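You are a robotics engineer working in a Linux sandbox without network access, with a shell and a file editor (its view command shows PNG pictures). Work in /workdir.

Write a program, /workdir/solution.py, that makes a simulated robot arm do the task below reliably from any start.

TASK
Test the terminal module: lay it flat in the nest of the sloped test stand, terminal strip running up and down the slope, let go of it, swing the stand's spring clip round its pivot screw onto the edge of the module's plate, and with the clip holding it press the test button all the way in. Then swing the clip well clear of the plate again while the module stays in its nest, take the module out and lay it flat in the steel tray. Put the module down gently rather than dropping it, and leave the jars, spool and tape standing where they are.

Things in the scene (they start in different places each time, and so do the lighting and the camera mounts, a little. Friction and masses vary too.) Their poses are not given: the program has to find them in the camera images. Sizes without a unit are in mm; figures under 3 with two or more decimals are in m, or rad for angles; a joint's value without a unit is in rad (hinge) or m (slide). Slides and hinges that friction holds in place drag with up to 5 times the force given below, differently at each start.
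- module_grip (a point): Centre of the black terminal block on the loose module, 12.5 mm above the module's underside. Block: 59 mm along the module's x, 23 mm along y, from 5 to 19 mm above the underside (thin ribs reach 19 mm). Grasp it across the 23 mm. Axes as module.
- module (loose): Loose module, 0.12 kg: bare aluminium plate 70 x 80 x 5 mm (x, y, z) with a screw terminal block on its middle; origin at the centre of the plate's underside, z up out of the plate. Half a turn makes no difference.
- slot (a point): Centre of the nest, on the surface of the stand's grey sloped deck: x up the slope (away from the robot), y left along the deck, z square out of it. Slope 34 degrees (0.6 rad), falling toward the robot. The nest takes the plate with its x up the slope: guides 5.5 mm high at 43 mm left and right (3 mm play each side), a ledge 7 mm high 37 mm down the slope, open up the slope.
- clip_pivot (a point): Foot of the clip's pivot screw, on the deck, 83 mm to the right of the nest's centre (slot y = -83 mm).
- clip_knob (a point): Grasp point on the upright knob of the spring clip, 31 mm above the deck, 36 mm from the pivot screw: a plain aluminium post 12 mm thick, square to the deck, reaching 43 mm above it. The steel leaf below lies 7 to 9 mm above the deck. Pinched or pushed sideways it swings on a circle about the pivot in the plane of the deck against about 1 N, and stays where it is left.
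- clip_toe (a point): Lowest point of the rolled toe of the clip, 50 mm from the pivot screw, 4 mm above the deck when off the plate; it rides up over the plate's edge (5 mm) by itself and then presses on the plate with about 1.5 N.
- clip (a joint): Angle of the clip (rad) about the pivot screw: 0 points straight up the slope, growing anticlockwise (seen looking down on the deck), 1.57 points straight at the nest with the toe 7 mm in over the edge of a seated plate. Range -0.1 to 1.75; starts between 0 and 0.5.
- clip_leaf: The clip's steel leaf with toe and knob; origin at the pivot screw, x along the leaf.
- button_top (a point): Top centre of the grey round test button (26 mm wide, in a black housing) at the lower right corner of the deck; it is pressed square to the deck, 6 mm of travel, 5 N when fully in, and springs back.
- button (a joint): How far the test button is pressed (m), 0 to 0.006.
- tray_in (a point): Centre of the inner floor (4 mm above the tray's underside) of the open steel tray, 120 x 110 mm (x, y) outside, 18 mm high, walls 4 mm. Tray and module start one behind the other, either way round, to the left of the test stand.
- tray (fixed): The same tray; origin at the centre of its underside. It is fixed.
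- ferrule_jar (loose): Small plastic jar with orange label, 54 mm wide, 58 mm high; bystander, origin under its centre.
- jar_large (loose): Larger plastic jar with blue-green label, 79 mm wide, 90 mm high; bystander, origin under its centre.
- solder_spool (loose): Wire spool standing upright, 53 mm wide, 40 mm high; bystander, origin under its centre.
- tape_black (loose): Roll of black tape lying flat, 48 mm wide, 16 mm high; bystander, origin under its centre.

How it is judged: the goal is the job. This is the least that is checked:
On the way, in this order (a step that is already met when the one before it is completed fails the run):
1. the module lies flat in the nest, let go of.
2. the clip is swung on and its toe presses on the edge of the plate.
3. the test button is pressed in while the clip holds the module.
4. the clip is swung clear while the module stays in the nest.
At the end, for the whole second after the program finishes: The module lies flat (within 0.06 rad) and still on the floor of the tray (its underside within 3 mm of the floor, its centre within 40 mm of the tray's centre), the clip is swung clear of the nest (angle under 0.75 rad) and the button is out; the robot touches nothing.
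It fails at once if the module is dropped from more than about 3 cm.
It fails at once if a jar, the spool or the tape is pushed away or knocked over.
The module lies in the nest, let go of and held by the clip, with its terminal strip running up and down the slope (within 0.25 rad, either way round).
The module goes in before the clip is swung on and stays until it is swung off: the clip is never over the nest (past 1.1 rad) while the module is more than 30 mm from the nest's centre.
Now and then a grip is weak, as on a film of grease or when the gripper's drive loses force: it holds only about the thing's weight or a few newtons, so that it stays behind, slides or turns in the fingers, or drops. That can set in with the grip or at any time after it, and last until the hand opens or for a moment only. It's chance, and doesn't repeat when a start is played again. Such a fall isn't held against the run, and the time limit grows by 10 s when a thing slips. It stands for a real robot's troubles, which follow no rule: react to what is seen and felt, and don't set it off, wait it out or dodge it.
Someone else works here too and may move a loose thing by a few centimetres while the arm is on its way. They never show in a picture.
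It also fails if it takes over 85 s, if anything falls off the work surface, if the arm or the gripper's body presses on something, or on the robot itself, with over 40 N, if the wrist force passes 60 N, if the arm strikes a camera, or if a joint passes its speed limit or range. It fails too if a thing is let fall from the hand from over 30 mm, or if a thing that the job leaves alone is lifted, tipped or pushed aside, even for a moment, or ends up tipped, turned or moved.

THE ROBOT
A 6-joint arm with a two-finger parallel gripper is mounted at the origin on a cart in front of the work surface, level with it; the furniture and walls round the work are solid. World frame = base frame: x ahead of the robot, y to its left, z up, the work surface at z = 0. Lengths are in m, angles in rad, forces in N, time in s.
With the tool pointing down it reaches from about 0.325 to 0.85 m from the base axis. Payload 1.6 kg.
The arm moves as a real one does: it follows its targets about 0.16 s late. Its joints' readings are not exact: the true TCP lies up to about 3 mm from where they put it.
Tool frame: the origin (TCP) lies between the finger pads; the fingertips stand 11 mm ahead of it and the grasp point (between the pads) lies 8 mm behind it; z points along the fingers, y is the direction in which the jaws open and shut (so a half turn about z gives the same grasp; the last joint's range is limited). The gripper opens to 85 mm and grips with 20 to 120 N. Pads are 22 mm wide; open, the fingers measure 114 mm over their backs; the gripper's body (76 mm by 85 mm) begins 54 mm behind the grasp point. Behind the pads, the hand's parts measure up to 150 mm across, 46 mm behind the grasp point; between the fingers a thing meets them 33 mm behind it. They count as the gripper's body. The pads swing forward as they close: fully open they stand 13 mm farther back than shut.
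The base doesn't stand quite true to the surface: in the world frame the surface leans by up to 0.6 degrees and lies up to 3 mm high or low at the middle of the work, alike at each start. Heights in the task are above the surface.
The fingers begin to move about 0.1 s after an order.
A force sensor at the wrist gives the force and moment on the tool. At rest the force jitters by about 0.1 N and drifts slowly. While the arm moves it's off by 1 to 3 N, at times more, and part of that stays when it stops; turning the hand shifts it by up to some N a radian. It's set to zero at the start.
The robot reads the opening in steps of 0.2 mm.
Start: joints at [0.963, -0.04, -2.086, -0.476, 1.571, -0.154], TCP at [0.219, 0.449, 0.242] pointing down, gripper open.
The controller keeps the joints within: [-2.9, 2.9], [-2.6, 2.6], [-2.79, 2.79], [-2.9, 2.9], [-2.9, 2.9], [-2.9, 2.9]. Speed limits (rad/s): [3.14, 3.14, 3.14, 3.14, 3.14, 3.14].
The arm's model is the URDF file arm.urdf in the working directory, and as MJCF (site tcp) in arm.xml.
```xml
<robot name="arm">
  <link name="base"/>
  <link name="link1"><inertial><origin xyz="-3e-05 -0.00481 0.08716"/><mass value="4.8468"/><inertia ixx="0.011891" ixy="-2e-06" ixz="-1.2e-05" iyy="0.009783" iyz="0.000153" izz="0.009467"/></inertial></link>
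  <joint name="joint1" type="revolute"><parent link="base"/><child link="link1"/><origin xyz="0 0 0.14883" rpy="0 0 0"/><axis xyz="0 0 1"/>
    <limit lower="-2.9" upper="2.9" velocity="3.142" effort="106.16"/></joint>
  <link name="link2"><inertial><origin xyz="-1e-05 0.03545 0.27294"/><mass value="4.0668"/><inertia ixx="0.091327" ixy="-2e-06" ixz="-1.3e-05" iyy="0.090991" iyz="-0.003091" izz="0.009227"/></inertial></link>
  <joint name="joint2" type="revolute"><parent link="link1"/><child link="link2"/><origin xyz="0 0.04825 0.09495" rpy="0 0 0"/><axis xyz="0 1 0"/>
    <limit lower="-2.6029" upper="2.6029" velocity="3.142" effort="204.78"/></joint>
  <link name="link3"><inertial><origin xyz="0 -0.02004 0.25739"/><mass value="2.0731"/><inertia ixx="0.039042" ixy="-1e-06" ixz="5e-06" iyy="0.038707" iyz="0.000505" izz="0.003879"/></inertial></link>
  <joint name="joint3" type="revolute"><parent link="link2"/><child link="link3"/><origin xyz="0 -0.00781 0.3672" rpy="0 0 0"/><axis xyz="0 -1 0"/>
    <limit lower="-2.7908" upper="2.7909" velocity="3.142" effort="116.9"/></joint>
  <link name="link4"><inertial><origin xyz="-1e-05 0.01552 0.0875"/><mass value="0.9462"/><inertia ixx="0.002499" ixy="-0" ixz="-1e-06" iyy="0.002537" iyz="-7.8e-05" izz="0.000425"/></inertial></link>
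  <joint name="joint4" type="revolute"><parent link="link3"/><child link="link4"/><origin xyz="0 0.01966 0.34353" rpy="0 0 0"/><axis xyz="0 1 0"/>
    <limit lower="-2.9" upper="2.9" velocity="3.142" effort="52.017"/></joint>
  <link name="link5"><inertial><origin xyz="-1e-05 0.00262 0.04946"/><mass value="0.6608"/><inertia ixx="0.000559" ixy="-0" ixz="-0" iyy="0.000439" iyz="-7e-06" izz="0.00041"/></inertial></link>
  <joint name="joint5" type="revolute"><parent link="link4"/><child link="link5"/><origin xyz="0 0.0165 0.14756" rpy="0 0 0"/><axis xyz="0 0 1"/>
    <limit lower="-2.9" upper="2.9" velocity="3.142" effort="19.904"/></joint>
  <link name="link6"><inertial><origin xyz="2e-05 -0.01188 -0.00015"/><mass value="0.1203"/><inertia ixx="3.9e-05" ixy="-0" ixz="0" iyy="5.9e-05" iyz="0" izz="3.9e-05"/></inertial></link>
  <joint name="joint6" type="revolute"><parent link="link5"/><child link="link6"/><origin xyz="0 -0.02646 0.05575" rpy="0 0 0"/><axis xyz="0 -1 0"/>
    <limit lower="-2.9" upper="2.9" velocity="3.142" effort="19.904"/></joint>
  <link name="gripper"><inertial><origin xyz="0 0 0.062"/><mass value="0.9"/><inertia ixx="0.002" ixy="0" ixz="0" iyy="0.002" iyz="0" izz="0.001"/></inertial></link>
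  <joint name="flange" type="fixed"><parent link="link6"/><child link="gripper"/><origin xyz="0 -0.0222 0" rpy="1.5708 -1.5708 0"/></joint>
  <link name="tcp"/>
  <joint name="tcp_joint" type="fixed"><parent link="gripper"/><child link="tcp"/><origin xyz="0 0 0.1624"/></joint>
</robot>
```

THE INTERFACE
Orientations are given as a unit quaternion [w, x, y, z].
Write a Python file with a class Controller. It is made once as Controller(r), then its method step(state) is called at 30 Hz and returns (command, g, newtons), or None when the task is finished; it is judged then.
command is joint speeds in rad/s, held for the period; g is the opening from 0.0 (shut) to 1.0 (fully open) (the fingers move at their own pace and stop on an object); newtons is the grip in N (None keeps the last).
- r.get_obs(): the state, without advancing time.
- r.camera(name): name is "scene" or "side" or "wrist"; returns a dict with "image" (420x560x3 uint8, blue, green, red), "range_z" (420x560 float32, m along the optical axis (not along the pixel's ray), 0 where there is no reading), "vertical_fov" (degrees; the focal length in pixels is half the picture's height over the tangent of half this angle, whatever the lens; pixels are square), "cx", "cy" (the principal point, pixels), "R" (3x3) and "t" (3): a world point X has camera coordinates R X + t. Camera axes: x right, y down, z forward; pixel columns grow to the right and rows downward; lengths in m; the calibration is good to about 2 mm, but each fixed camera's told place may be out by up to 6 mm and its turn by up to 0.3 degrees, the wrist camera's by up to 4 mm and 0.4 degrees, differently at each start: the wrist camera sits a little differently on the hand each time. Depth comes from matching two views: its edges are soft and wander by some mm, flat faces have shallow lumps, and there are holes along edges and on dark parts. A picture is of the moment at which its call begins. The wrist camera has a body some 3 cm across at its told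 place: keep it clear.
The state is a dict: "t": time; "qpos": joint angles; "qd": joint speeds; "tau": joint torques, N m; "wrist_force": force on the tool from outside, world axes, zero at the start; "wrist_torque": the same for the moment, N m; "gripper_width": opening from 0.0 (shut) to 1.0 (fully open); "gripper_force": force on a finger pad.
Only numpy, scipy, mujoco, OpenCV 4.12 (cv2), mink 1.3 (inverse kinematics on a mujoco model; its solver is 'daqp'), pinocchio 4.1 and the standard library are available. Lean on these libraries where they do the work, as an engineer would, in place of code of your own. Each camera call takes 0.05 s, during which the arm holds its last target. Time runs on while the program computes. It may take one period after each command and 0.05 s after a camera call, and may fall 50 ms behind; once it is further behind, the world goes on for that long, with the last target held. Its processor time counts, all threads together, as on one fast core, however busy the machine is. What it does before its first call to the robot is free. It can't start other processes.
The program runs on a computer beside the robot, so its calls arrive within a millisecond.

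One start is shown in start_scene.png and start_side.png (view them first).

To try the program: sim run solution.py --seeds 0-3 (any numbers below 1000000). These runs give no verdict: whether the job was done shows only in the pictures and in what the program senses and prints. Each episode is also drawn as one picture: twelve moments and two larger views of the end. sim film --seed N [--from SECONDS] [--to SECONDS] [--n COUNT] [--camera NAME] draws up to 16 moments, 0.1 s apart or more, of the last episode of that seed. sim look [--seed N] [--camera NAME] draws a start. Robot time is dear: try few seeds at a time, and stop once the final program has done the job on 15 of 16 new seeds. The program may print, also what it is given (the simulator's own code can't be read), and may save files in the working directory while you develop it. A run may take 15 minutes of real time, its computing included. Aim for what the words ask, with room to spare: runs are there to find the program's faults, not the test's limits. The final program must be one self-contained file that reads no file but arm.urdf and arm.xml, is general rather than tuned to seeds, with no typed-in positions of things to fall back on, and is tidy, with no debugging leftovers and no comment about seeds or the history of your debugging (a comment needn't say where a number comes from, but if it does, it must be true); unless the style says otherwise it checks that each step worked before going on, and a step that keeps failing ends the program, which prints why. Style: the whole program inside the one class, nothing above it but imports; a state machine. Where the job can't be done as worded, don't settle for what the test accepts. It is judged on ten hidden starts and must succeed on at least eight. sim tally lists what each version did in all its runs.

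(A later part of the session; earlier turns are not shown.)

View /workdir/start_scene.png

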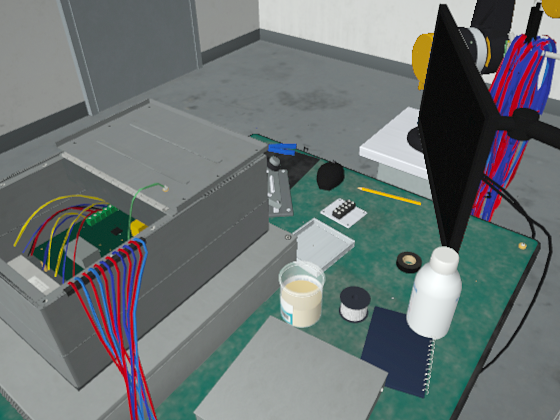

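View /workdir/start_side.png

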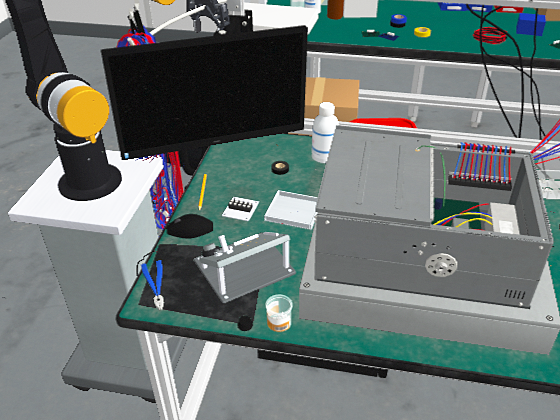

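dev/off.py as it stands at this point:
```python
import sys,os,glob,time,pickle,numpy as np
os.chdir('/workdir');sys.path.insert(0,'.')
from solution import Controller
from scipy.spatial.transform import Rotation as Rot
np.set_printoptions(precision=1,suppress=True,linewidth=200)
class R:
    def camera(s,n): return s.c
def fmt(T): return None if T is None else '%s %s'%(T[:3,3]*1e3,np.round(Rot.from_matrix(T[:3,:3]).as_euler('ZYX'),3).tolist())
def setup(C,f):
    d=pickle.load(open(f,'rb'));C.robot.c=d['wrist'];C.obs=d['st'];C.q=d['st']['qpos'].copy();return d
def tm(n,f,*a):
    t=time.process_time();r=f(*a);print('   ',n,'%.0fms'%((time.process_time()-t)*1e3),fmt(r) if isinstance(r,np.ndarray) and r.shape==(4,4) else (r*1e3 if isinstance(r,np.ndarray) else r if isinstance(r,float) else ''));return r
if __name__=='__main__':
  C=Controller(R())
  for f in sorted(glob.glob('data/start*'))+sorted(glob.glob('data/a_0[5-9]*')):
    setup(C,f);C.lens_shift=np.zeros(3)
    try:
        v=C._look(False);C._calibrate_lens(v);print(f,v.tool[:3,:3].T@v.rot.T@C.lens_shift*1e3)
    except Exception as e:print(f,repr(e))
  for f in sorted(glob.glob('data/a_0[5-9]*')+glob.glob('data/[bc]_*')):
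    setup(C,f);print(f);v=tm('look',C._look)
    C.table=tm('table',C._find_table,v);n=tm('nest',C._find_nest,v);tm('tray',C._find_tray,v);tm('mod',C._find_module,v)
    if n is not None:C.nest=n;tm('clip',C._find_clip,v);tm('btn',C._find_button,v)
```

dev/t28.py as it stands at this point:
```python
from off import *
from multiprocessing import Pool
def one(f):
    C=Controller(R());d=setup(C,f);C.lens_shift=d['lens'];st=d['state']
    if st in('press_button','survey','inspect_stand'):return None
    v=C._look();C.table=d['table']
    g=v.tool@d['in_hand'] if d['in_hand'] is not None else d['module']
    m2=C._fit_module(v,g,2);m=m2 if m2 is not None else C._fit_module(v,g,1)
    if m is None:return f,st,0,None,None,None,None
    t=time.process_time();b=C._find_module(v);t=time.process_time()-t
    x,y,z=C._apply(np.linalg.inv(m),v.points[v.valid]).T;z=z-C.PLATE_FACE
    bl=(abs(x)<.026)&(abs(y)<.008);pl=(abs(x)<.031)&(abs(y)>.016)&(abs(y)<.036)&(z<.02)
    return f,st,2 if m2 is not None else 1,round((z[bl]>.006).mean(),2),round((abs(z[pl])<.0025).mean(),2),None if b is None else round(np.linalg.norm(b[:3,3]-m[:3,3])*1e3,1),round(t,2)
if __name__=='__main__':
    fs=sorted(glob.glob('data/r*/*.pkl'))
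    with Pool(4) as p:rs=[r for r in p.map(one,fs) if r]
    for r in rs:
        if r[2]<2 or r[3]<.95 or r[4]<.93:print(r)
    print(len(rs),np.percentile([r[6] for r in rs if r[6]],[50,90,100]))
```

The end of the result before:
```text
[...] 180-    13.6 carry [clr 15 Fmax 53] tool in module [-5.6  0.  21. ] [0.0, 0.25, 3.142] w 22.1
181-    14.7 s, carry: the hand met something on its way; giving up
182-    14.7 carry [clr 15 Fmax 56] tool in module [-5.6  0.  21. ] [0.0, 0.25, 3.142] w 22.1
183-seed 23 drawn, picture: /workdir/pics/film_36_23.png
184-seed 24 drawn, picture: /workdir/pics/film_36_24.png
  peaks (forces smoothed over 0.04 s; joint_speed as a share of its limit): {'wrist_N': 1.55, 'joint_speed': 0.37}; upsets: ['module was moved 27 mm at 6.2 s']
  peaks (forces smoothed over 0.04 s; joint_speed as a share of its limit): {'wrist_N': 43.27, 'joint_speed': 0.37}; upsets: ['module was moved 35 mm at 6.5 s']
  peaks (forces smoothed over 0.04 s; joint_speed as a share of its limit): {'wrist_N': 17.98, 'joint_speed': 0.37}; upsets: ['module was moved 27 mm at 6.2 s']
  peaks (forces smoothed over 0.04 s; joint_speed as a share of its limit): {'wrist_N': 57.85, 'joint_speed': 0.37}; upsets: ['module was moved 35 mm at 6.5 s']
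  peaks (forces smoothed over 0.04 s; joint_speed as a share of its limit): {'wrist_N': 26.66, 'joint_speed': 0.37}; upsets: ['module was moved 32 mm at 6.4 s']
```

```bash
cd /workdir && sed -i 's/x,y,z=C._apply(np.linalg.inv(m),v.points\[v.valid\]).T;z=z-C.PLATE_FACE/p=C._apply(np.linalg.inv(m),v.points[v.valid]);x,y,z=p[p[:,2]>-.003].T;z=z-C.PLATE_FACE/; s/t=time.process_time();b=C._find_module(v);t=time.process_time()-t/t=1;b=None/; s/if r\[2\]<2 or r\[3\]<.95 or r\[4\]<.93/if r[2] and (r[3]<.97 or r[4]<.95)/' dev/t28.py && cd dev && OMP_NUM_THREADS=1 python t28.py | sed 's/np.float64//g'
cat > t29.py <<'E'
from off import *
C=Controller(R())
for dd in ('rduw9l0fo','rbtn3becp'):
  for f in sorted(glob.glob('data/'+dd+'/*.pkl'))[2:]:
    d=setup(C,f);C.lens_shift=d['lens'];v=C._look();C.table=d['table']
    m=C._find_module(v,d['module'])
    if m is None: continue
    T=np.linalg.inv(d['tray'])@m
    print(f,fmt(T),'table z',(np.linalg.inv(d['tray'])@d['table'])[2,3]*1e3, C._apply(T,np.array([[-.035,-.04,0],[-.035,.04,0],[.035,.04,0]])).ravel()*1e3)
E
OMP_NUM_THREADS=1 python t29.py; grep -E "^ +[0-9.]+ pick" all.log | cut -c1-50 | tail -30
```

```text
('data/r5d0qgnpm/04_pick.pkl', 'pick', 1, (0.37), (0.77), None, 1)
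('data/r5d0qgnpm/05_pick.pkl', 'pick', 1, (0.37), (0.75), None, 1)
('data/r5d0qgnpm/06_locate.pkl', 'locate', 1, (0.36), (0.77), None, 1)
('data/r5d0qgnpm/07_pick.pkl', 'pick', 1, (0.36), (0.75), None, 1)
('data/r5d0qgnpm/08_locate.pkl', 'locate', 1, (0.35), (0.73), None, 1)
('data/r5d0qgnpm/09_pick.pkl', 'pick', 1, (0.36), (0.73), None, 1)
('data/r5d0qgnpm/10_locate.pkl', 'locate', 1, (0.36), (0.74), None, 1)
('data/r5d0qgnpm/11_pick.pkl', 'pick', 1, (0.35), (0.72), None, 1)
224 [1. 1. 1.]
data/rduw9l0fo/04_pick.pkl [95.   2.8 -2.8] [-0.269, 0.004, -0.021] table z -2.346675088287002 [ 50.7 -26.5  -1.8  71.9  50.7  -3.5 139.4  32.1  -3.8]
data/rduw9l0fo/05_pick.pkl [95.   3.2 -2.7] [-0.272, 0.006, -0.02] table z -2.346675088287002 [ 50.5 -25.9  -1.7  72.   51.1  -3.2 139.4  32.3  -3.7]
data/rduw9l0fo/06_pick.pkl [94.9  3.  -2.6] [-0.27, 0.006, -0.02] table z -2.346675088287002 [ 50.5 -26.2  -1.6  71.9  50.9  -3.2 139.3  32.2  -3.6]
data/rbtn3becp/04_pick.pkl [95.   2.8 -2.8] [-0.269, 0.005, -0.02] table z -2.346675088287002 [ 50.6 -26.4  -1.8  71.9  50.7  -3.5 139.4  32.   -3.8]
data/rbtn3becp/05_pick.pkl [95.   3.1 -2.7] [-0.271, 0.007, -0.02] table z -2.346675088287002 [ 50.5 -26.   -1.6  71.9  51.   -3.2 139.4  32.3  -3.7]
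data/rbtn3becp/06_pick.pkl [94.9  3.  -2.7] [-0.271, 0.005, -0.02] table z -2.346675088287002 [ 50.5 -26.2  -1.7  71.9  50.9  -3.3 139.3  32.1  -3.7]
data/rbtn3becp/07_locate.pkl [94.9  3.1 -2.7] [-0.27, 0.005, -0.019] table z -2.346675088287002 [ 50.5 -26.1  -1.7  71.9  50.9  -3.2 139.3  32.3  -3.6]
data/rbtn3becp/08_pick.pkl [94.9  3.1 -2.7] [-0.27, 0.005, -0.019] table z -2.346675088287002 [ 50.5 -26.1  -1.7  71.8  51.   -3.2 139.3  32.3  -3.6]
data/rbtn3becp/09_pick.pkl [94.9  2.9 -2.7] [-0.269, 0.004, -0.02] table z -2.346675088287002 [ 50.5 -26.3  -1.7  71.8  50.8  -3.3 139.3  32.2  -3.6]
data/rbtn3becp/10_locate.pkl [94.9  3.1 -2.6] [-0.267, 0.004, -0.02] table z -2.346675088287002 [ 50.6 -26.2  -1.7  71.7  50.9  -3.3 139.2  32.5  -3.6]
data/rbtn3becp/11_pick.pkl [94.9  3.3 -2.7] [-0.268, 0.006, -0.019] table z -2.346675088287002 [ 50.5 -26.   -1.7  71.7  51.1  -3.2 139.2  32.5  -3.6]
data/rbtn3becp/12_pick.pkl [94.9  3.1 -2.7] [-0.268, 0.004, -0.02] table z -2.346675088287002 [ 50.5 -26.2  -1.7  71.7  50.9  -3.3 139.2  32.4  -3.6]
data/rbtn3becp/13_locate.pkl [94.9  3.2 -2.7] [-0.268, 0.005, -0.019] table z -2.346675088287002 [ 50.6 -26.1  -1.7  71.8  51.   -3.3 139.2  32.5  -3.6]
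data/rbtn3becp/14_pick.pkl [94.9  3.2 -2.7] [-0.268, 0.004, -0.019] table z -2.346675088287002 [ 50.6 -26.1  -1.8  71.7  51.   -3.3 139.2  32.5  -3.6]
data/rbtn3becp/15_pick.pkl [94.9  3.  -2.7] [-0.267, 0.005, -0.02] table z -2.346675088287002 [ 50.6 -26.3  -1.7  71.7  50.9  -3.3 139.2  32.4  -3.6]
    38.0 pick [clr 11 Fmax 8] tool in module [-3.8
    9.4 pick [clr 33 Fmax 7] tool in module [ 3.5 
    38.1 pick [clr 11 Fmax 11] tool in module [ 3.
    9.8 pick [clr 12 Fmax 10] 
    14.6 pick [clr 12 Fmax 6] 
    19.4 pick [clr 12 Fmax 6] 
    24.2 pick [clr 12 Fmax 6] 
    10.4 pick [clr 14 Fmax 17] tool in module [-5.
    14.4 pick [clr 18 Fmax 16] tool in module [-5.
    18.4 pick [clr 18 Fmax 13] tool in module [-5.
    22.5 pick [clr 18 Fmax 15] tool in module [-5.
    9.5 pick [clr 13 Fmax 3] tool in module [-12.6
    40.1 pick [clr 10 Fmax 9] tool in module [ 3.5
    9.3 pick [clr 31 Fmax 6] tool in module [-3.5 
    37.7 pick [clr 10 Fmax 10] tool in module [ 3.
    10.3 pick [clr 12 Fmax 11] tool in module [-13
    43.0 pick [clr 13 Fmax 9] tool in module [ 3.2
    47.9 pick [clr 13 Fmax 9] tool in module [ 3.2
    10.5 pick [clr 14 Fmax 18] tool in module [-5.
    10.8 pick [clr 15 Fmax 29] 
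    14.2 pick [clr 24 Fmax 30] 
    17.6 pick [clr 24 Fmax 29] 
    21.0 pick [clr 24 Fmax 29] 
    9.1 pick [clr 10 Fmax 4] tool in module [-12.2
    39.7 pick [clr 14 Fmax 8] tool in module [ 3.2
    9.2 pick [clr 15 Fmax 7] tool in module [-13. 
    40.0 pick [clr 18 Fmax 10] tool in module [ 3.
    44.9 pick [clr 18 Fmax 10] tool in module [ 3.
    9.4 pick [clr 31 Fmax 5] tool in module [ 3.5 
    38.4 pick [clr 16 Fmax 9] tool in module [ 3.2
```

```bash
cd /workdir/dev && cat > wedge.py <<'E'
import mujoco,numpy as np,sys
from scipy.spatial.transform import Rotation as Rot
np.set_printoptions(precision=1,suppress=True,linewidth=200)
def build(z0,tau,mu,cone,imp,yaw=-0.27,x=0.095):
    h=(0.018-z0)/2;c=z0+h
    return mujoco.MjModel.from_xml_string(f'''<mujoco><option timestep="0.002" cone="{cone}" impratio="{imp}" integrator="implicitfast"/>
<default><geom solref="{tau} 1" friction="{mu} .005 .0001"/></default><worldbody>
<geom type="box" size=".5 .5 .02" pos="0 0 -.02"/>
<geom type="box" size=".06 .055 .002" pos="0 0 .002"/>
<geom type="box" size=".002 .055 {h}" pos=".058 0 {c}"/>
<body name="m" pos="{x} .003 0" euler="0 0 {np.degrees(yaw)}"><freejoint/><geom type="box" size=".035 .04 .0025" pos="0 0 .0025" mass=".08"/><geom type="box" size=".0295 .0115 .007" pos="0 0 .012" mass=".04"/></body>
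</worldbody></mujoco>''')
def corner(d):
    R=d.xmat[1].reshape(3,3);return (d.xpos[1]+R@[-.035,-.04,0])*1e3,(d.xpos[1]+R@[.035,.04,0])*1e3
def run(m,wrench,T):
    d=mujoco.MjData(m)
    mujoco.mj_step(m,d,500);c0=corner(d);N=0
    for i in range(d.ncon):
        f=np.zeros(6);mujoco.mj_contactForce(m,d,i,f);N+=f[0]
    p0=d.xpos[1]+d.xmat[1].reshape(3,3)@[0,0,.013];R0=Rot.from_matrix(d.xmat[1].reshape(3,3))
    for k in range(int(T/.002)):
        R=d.xmat[1].reshape(3,3);p=d.xpos[1]+R@[0,0,.013]
        F,M=wrench(k*.002,p-p0,(Rot.from_matrix(R)*R0.inv()).as_rotvec(),d.qvel[:3],R@d.qvel[3:])
        d.xfrc_applied[1]=np.r_[F,M+np.cross(p-d.xipos[1],F)];mujoco.mj_step(m,d)
        if corner(d)[0][0]>59:return c0,N,'free %.1f'%(k*.002)
    return c0,N,corner(d)[0]
if __name__=='__main__':
  for z0 in (0,.004):
    for tau in (.02,.01,.005):
      for cone,imp in (('elliptic',10),('pyramidal',1)):
        m=build(z0,tau,.6,cone,imp)
        print(z0,tau,cone,*run(m,lambda t,p,r,v,w:(np.array([30.,0,0]),np.zeros(3)),4))
E
python wedge.py; cat ../arm.xml | head -20
```

```text
0 0.02 elliptic (array([ 51.2, -26.2,  -4.4]), array([139.7,  32.3,   2.3])) 75.30417219459554 free 2.3
0 0.02 pyramidal (array([ 60.8, -26.8,  -0. ]), array([146.5,  36.2,  -0. ])) 1.1771996879174975 free 0.0
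0 0.01 elliptic (array([ 51.5, -26.2,  -4.4]), array([140. ,  32.3,   2.5])) 295.11477996366574 [ 56.6 -25.5  -4.4]
0 0.01 pyramidal (array([ 63., -28.,  -0.]), array([146.2,  38.1,  -0. ])) 1.1772000000000002 free 0.0
0 0.005 elliptic (array([ 52.1, -26.1,  -4.4]), array([140.6,  32.3,   2.7])) 1147.4773255118162 [ 58.4 -25.9  -4.3]
0 0.005 pyramidal (array([ 84.1, -34.5,  -0. ]), array([148.8,  49.9,  -0. ])) 1.1772 free 0.0
0.004 0.02 elliptic (array([ 50.6, -26.2,   1.3]), array([139.4,  32.2,  -0.3])) 103.39200817244205 [ 56.3 -23.2   1.6]
0.004 0.02 pyramidal (array([ 53.4, -26.4,   1.2]), array([141.4,  33.2,  -0.1])) 420.6449591216058 free 0.2
0.004 0.01 elliptic (array([ 50.7, -26.2,   1.3]), array([139.5,  32.2,  -0.2])) 412.2917737344137 [ 52.8 -24.5   1.2]
0.004 0.01 pyramidal (array([ 53.7, -26.4,   1.2]), array([141.7,  33.3,  -0. ])) 1680.8557696201278 free 0.3
0.004 0.005 elliptic (array([ 50.9, -26.2,   1.3]), array([139.6,  32.3,  -0.2])) 1647.8617340110684 [ 52.6 -25.8   1.2]
0.004 0.005 pyramidal (array([ 53.8, -26.4,   1.2]), array([141.7,  33.4,  -0. ])) 6721.892559919368 free 0.3
<mujoco model="arm">
  <compiler angle="radian" eulerseq="XYZ"/>
  <worldbody>
    <body name="link1" pos="0 0 0.14883" euler="0 0 0">
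      <joint name="joint1" axis="0 0 1" range="-2.9 2.9" armature="0.575"/>
      <inertial pos="-3e-05 -0.00481 0.08716" mass="4.8468" fullinertia="0.011891 0.009783 0.009467 -2e-06 -1.2e-05 0.000153"/>
      <body name="link2" pos="0 0.04825 0.09495" euler="0 0 0">
        <joint name="joint2" axis="0 1 0" range="-2.6029 2.6029" armature="0.982"/>
        <inertial pos="-1e-05 0.03545 0.27294" mass="4.0668" fullinertia="0.091327 0.090991 0.009227 -2e-06 -1.3e-05 -0.003091"/>
        <body name="link3" pos="0 -0.00781 0.3672" euler="0 0 0">
          <joint name="joint3" axis="0 -1 0" range="-2.7908 2.7909" armature="0.412"/>
          <inertial pos="0 -0.02004 0.25739" mass="2.0731" fullinertia="0.039042 0.038707 0.003879 -1e-06 5e-06 0.000505"/>
          <body name="link4" pos="0 0.01966 0.34353" euler="0 0 0">
            <joint name="joint4" axis="0 1 0" range="-2.9 2.9" armature="0.0703"/>
            <inertial pos="-1e-05 0.01552 0.0875" mass="0.9462" fullinertia="0.002499 0.002537 0.000425 -0 -1e-06 -7.8e-05"/>
            <body name="link5" pos="0 0.0165 0.14756" euler="0 0 0">
              <joint name="joint5" axis="0 0 1" range="-2.9 2.9" armature="0.0204"/>
              <inertial pos="-1e-05 0.00262 0.04946" mass="0.6608" fullinertia="0.000559 0.000439 0.00041 -0 -0 -7e-06"/>
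              <body name="link6" pos="0 -0.02646 0.05575" euler="0 0 0">
                <joint name="joint6" axis="0 -1 0" range="-2.9 2.9" armature="0.0141"/>
```

```bash
cd /workdir/dev && cat > wedge2.py <<'E'
from wedge import *
def wig(pull,amp,per,axis,cap=25):
    def f(t,p,r,v,w):
        a=amp*np.sin(2*np.pi*t/per)
        if axis=='yaw':
            e=a-r[2];lat=np.array([-.55,.83,0]);F=np.array([pull,0,0])+lat*np.clip(600*e-5*w[2],-cap,cap)
            return F,np.array([np.clip(-3*r[0],-.4,.4),0,0])
        if axis=='pitch':
            ax=np.array([.55,-.83,0]);e=amp*(1-np.cos(2*np.pi*t/per))/2-r@ax
            F=np.array([pull,0,np.clip(600*e-5*w@ax,-cap,cap)]);return F+np.array([-.55,.83,0])*np.clip(-600*r[2]-5*w[2],-cap,cap),np.zeros(3)
        return np.array([pull,0,0])+np.array([-.55,.83,0])*np.clip(-600*r[2]-5*w[2],-cap,cap),np.zeros(3)
    return f
for tau in (.02,.01,.005):
  for mu in (.3,.6,.9):
    m=build(.004,tau,mu,'elliptic',10)
    print(tau,mu,'| pull',run(m,wig(20,0,1,''),8)[2],'| yaw',run(m,wig(20,.15,1.6,'yaw'),8)[2],'| yaw big',run(m,wig(12,.25,2,'yaw'),8)[2],'| pitch',run(m,wig(20,.15,1.6,'pitch'),8)[2])
E
python wedge2.py 2>&1 | tail -20
```

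```text
0.02 0.3 | pull free 7.4 | yaw free 1.9 | yaw big free 2.1 | pitch free 1.4
0.02 0.6 | pull free 7.8 | yaw free 4.6 | yaw big free 4.0 | pitch free 4.5
0.02 0.9 | pull free 7.9 | yaw free 4.9 | yaw big free 4.3 | pitch free 4.6
0.01 0.3 | pull [ 54.5 -24.5   1.2] | yaw free 6.7 | yaw big free 6.2 | pitch free 5.7
0.01 0.6 | pull [ 54.4 -24.7   1.2] | yaw [ 56.  -24.3   1.4] | yaw big [ 55.4 -25.1   1.6] | pitch free 5.7
0.01 0.9 | pull [ 54.4 -24.7   1.2] | yaw [ 56.  -24.3   1.4] | yaw big [ 55.3 -25.1   1.6] | pitch free 5.7
0.005 0.3 | pull [ 53.7 -25.5   1.2] | yaw [ 53.9 -25.1   1.2] | yaw big [ 53.2 -25.5   1.2] | pitch free 5.6
0.005 0.6 | pull [ 53.7 -25.6   1.2] | yaw [ 53.9 -25.2   1.2] | yaw big [ 53.3 -25.6   1.2] | pitch free 5.7
0.005 0.9 | pull [ 53.7 -25.6   1.2] | yaw [ 53.9 -25.3   1.2] | yaw big [ 53.4 -25.7   1.2] | pitch free 5.7
```

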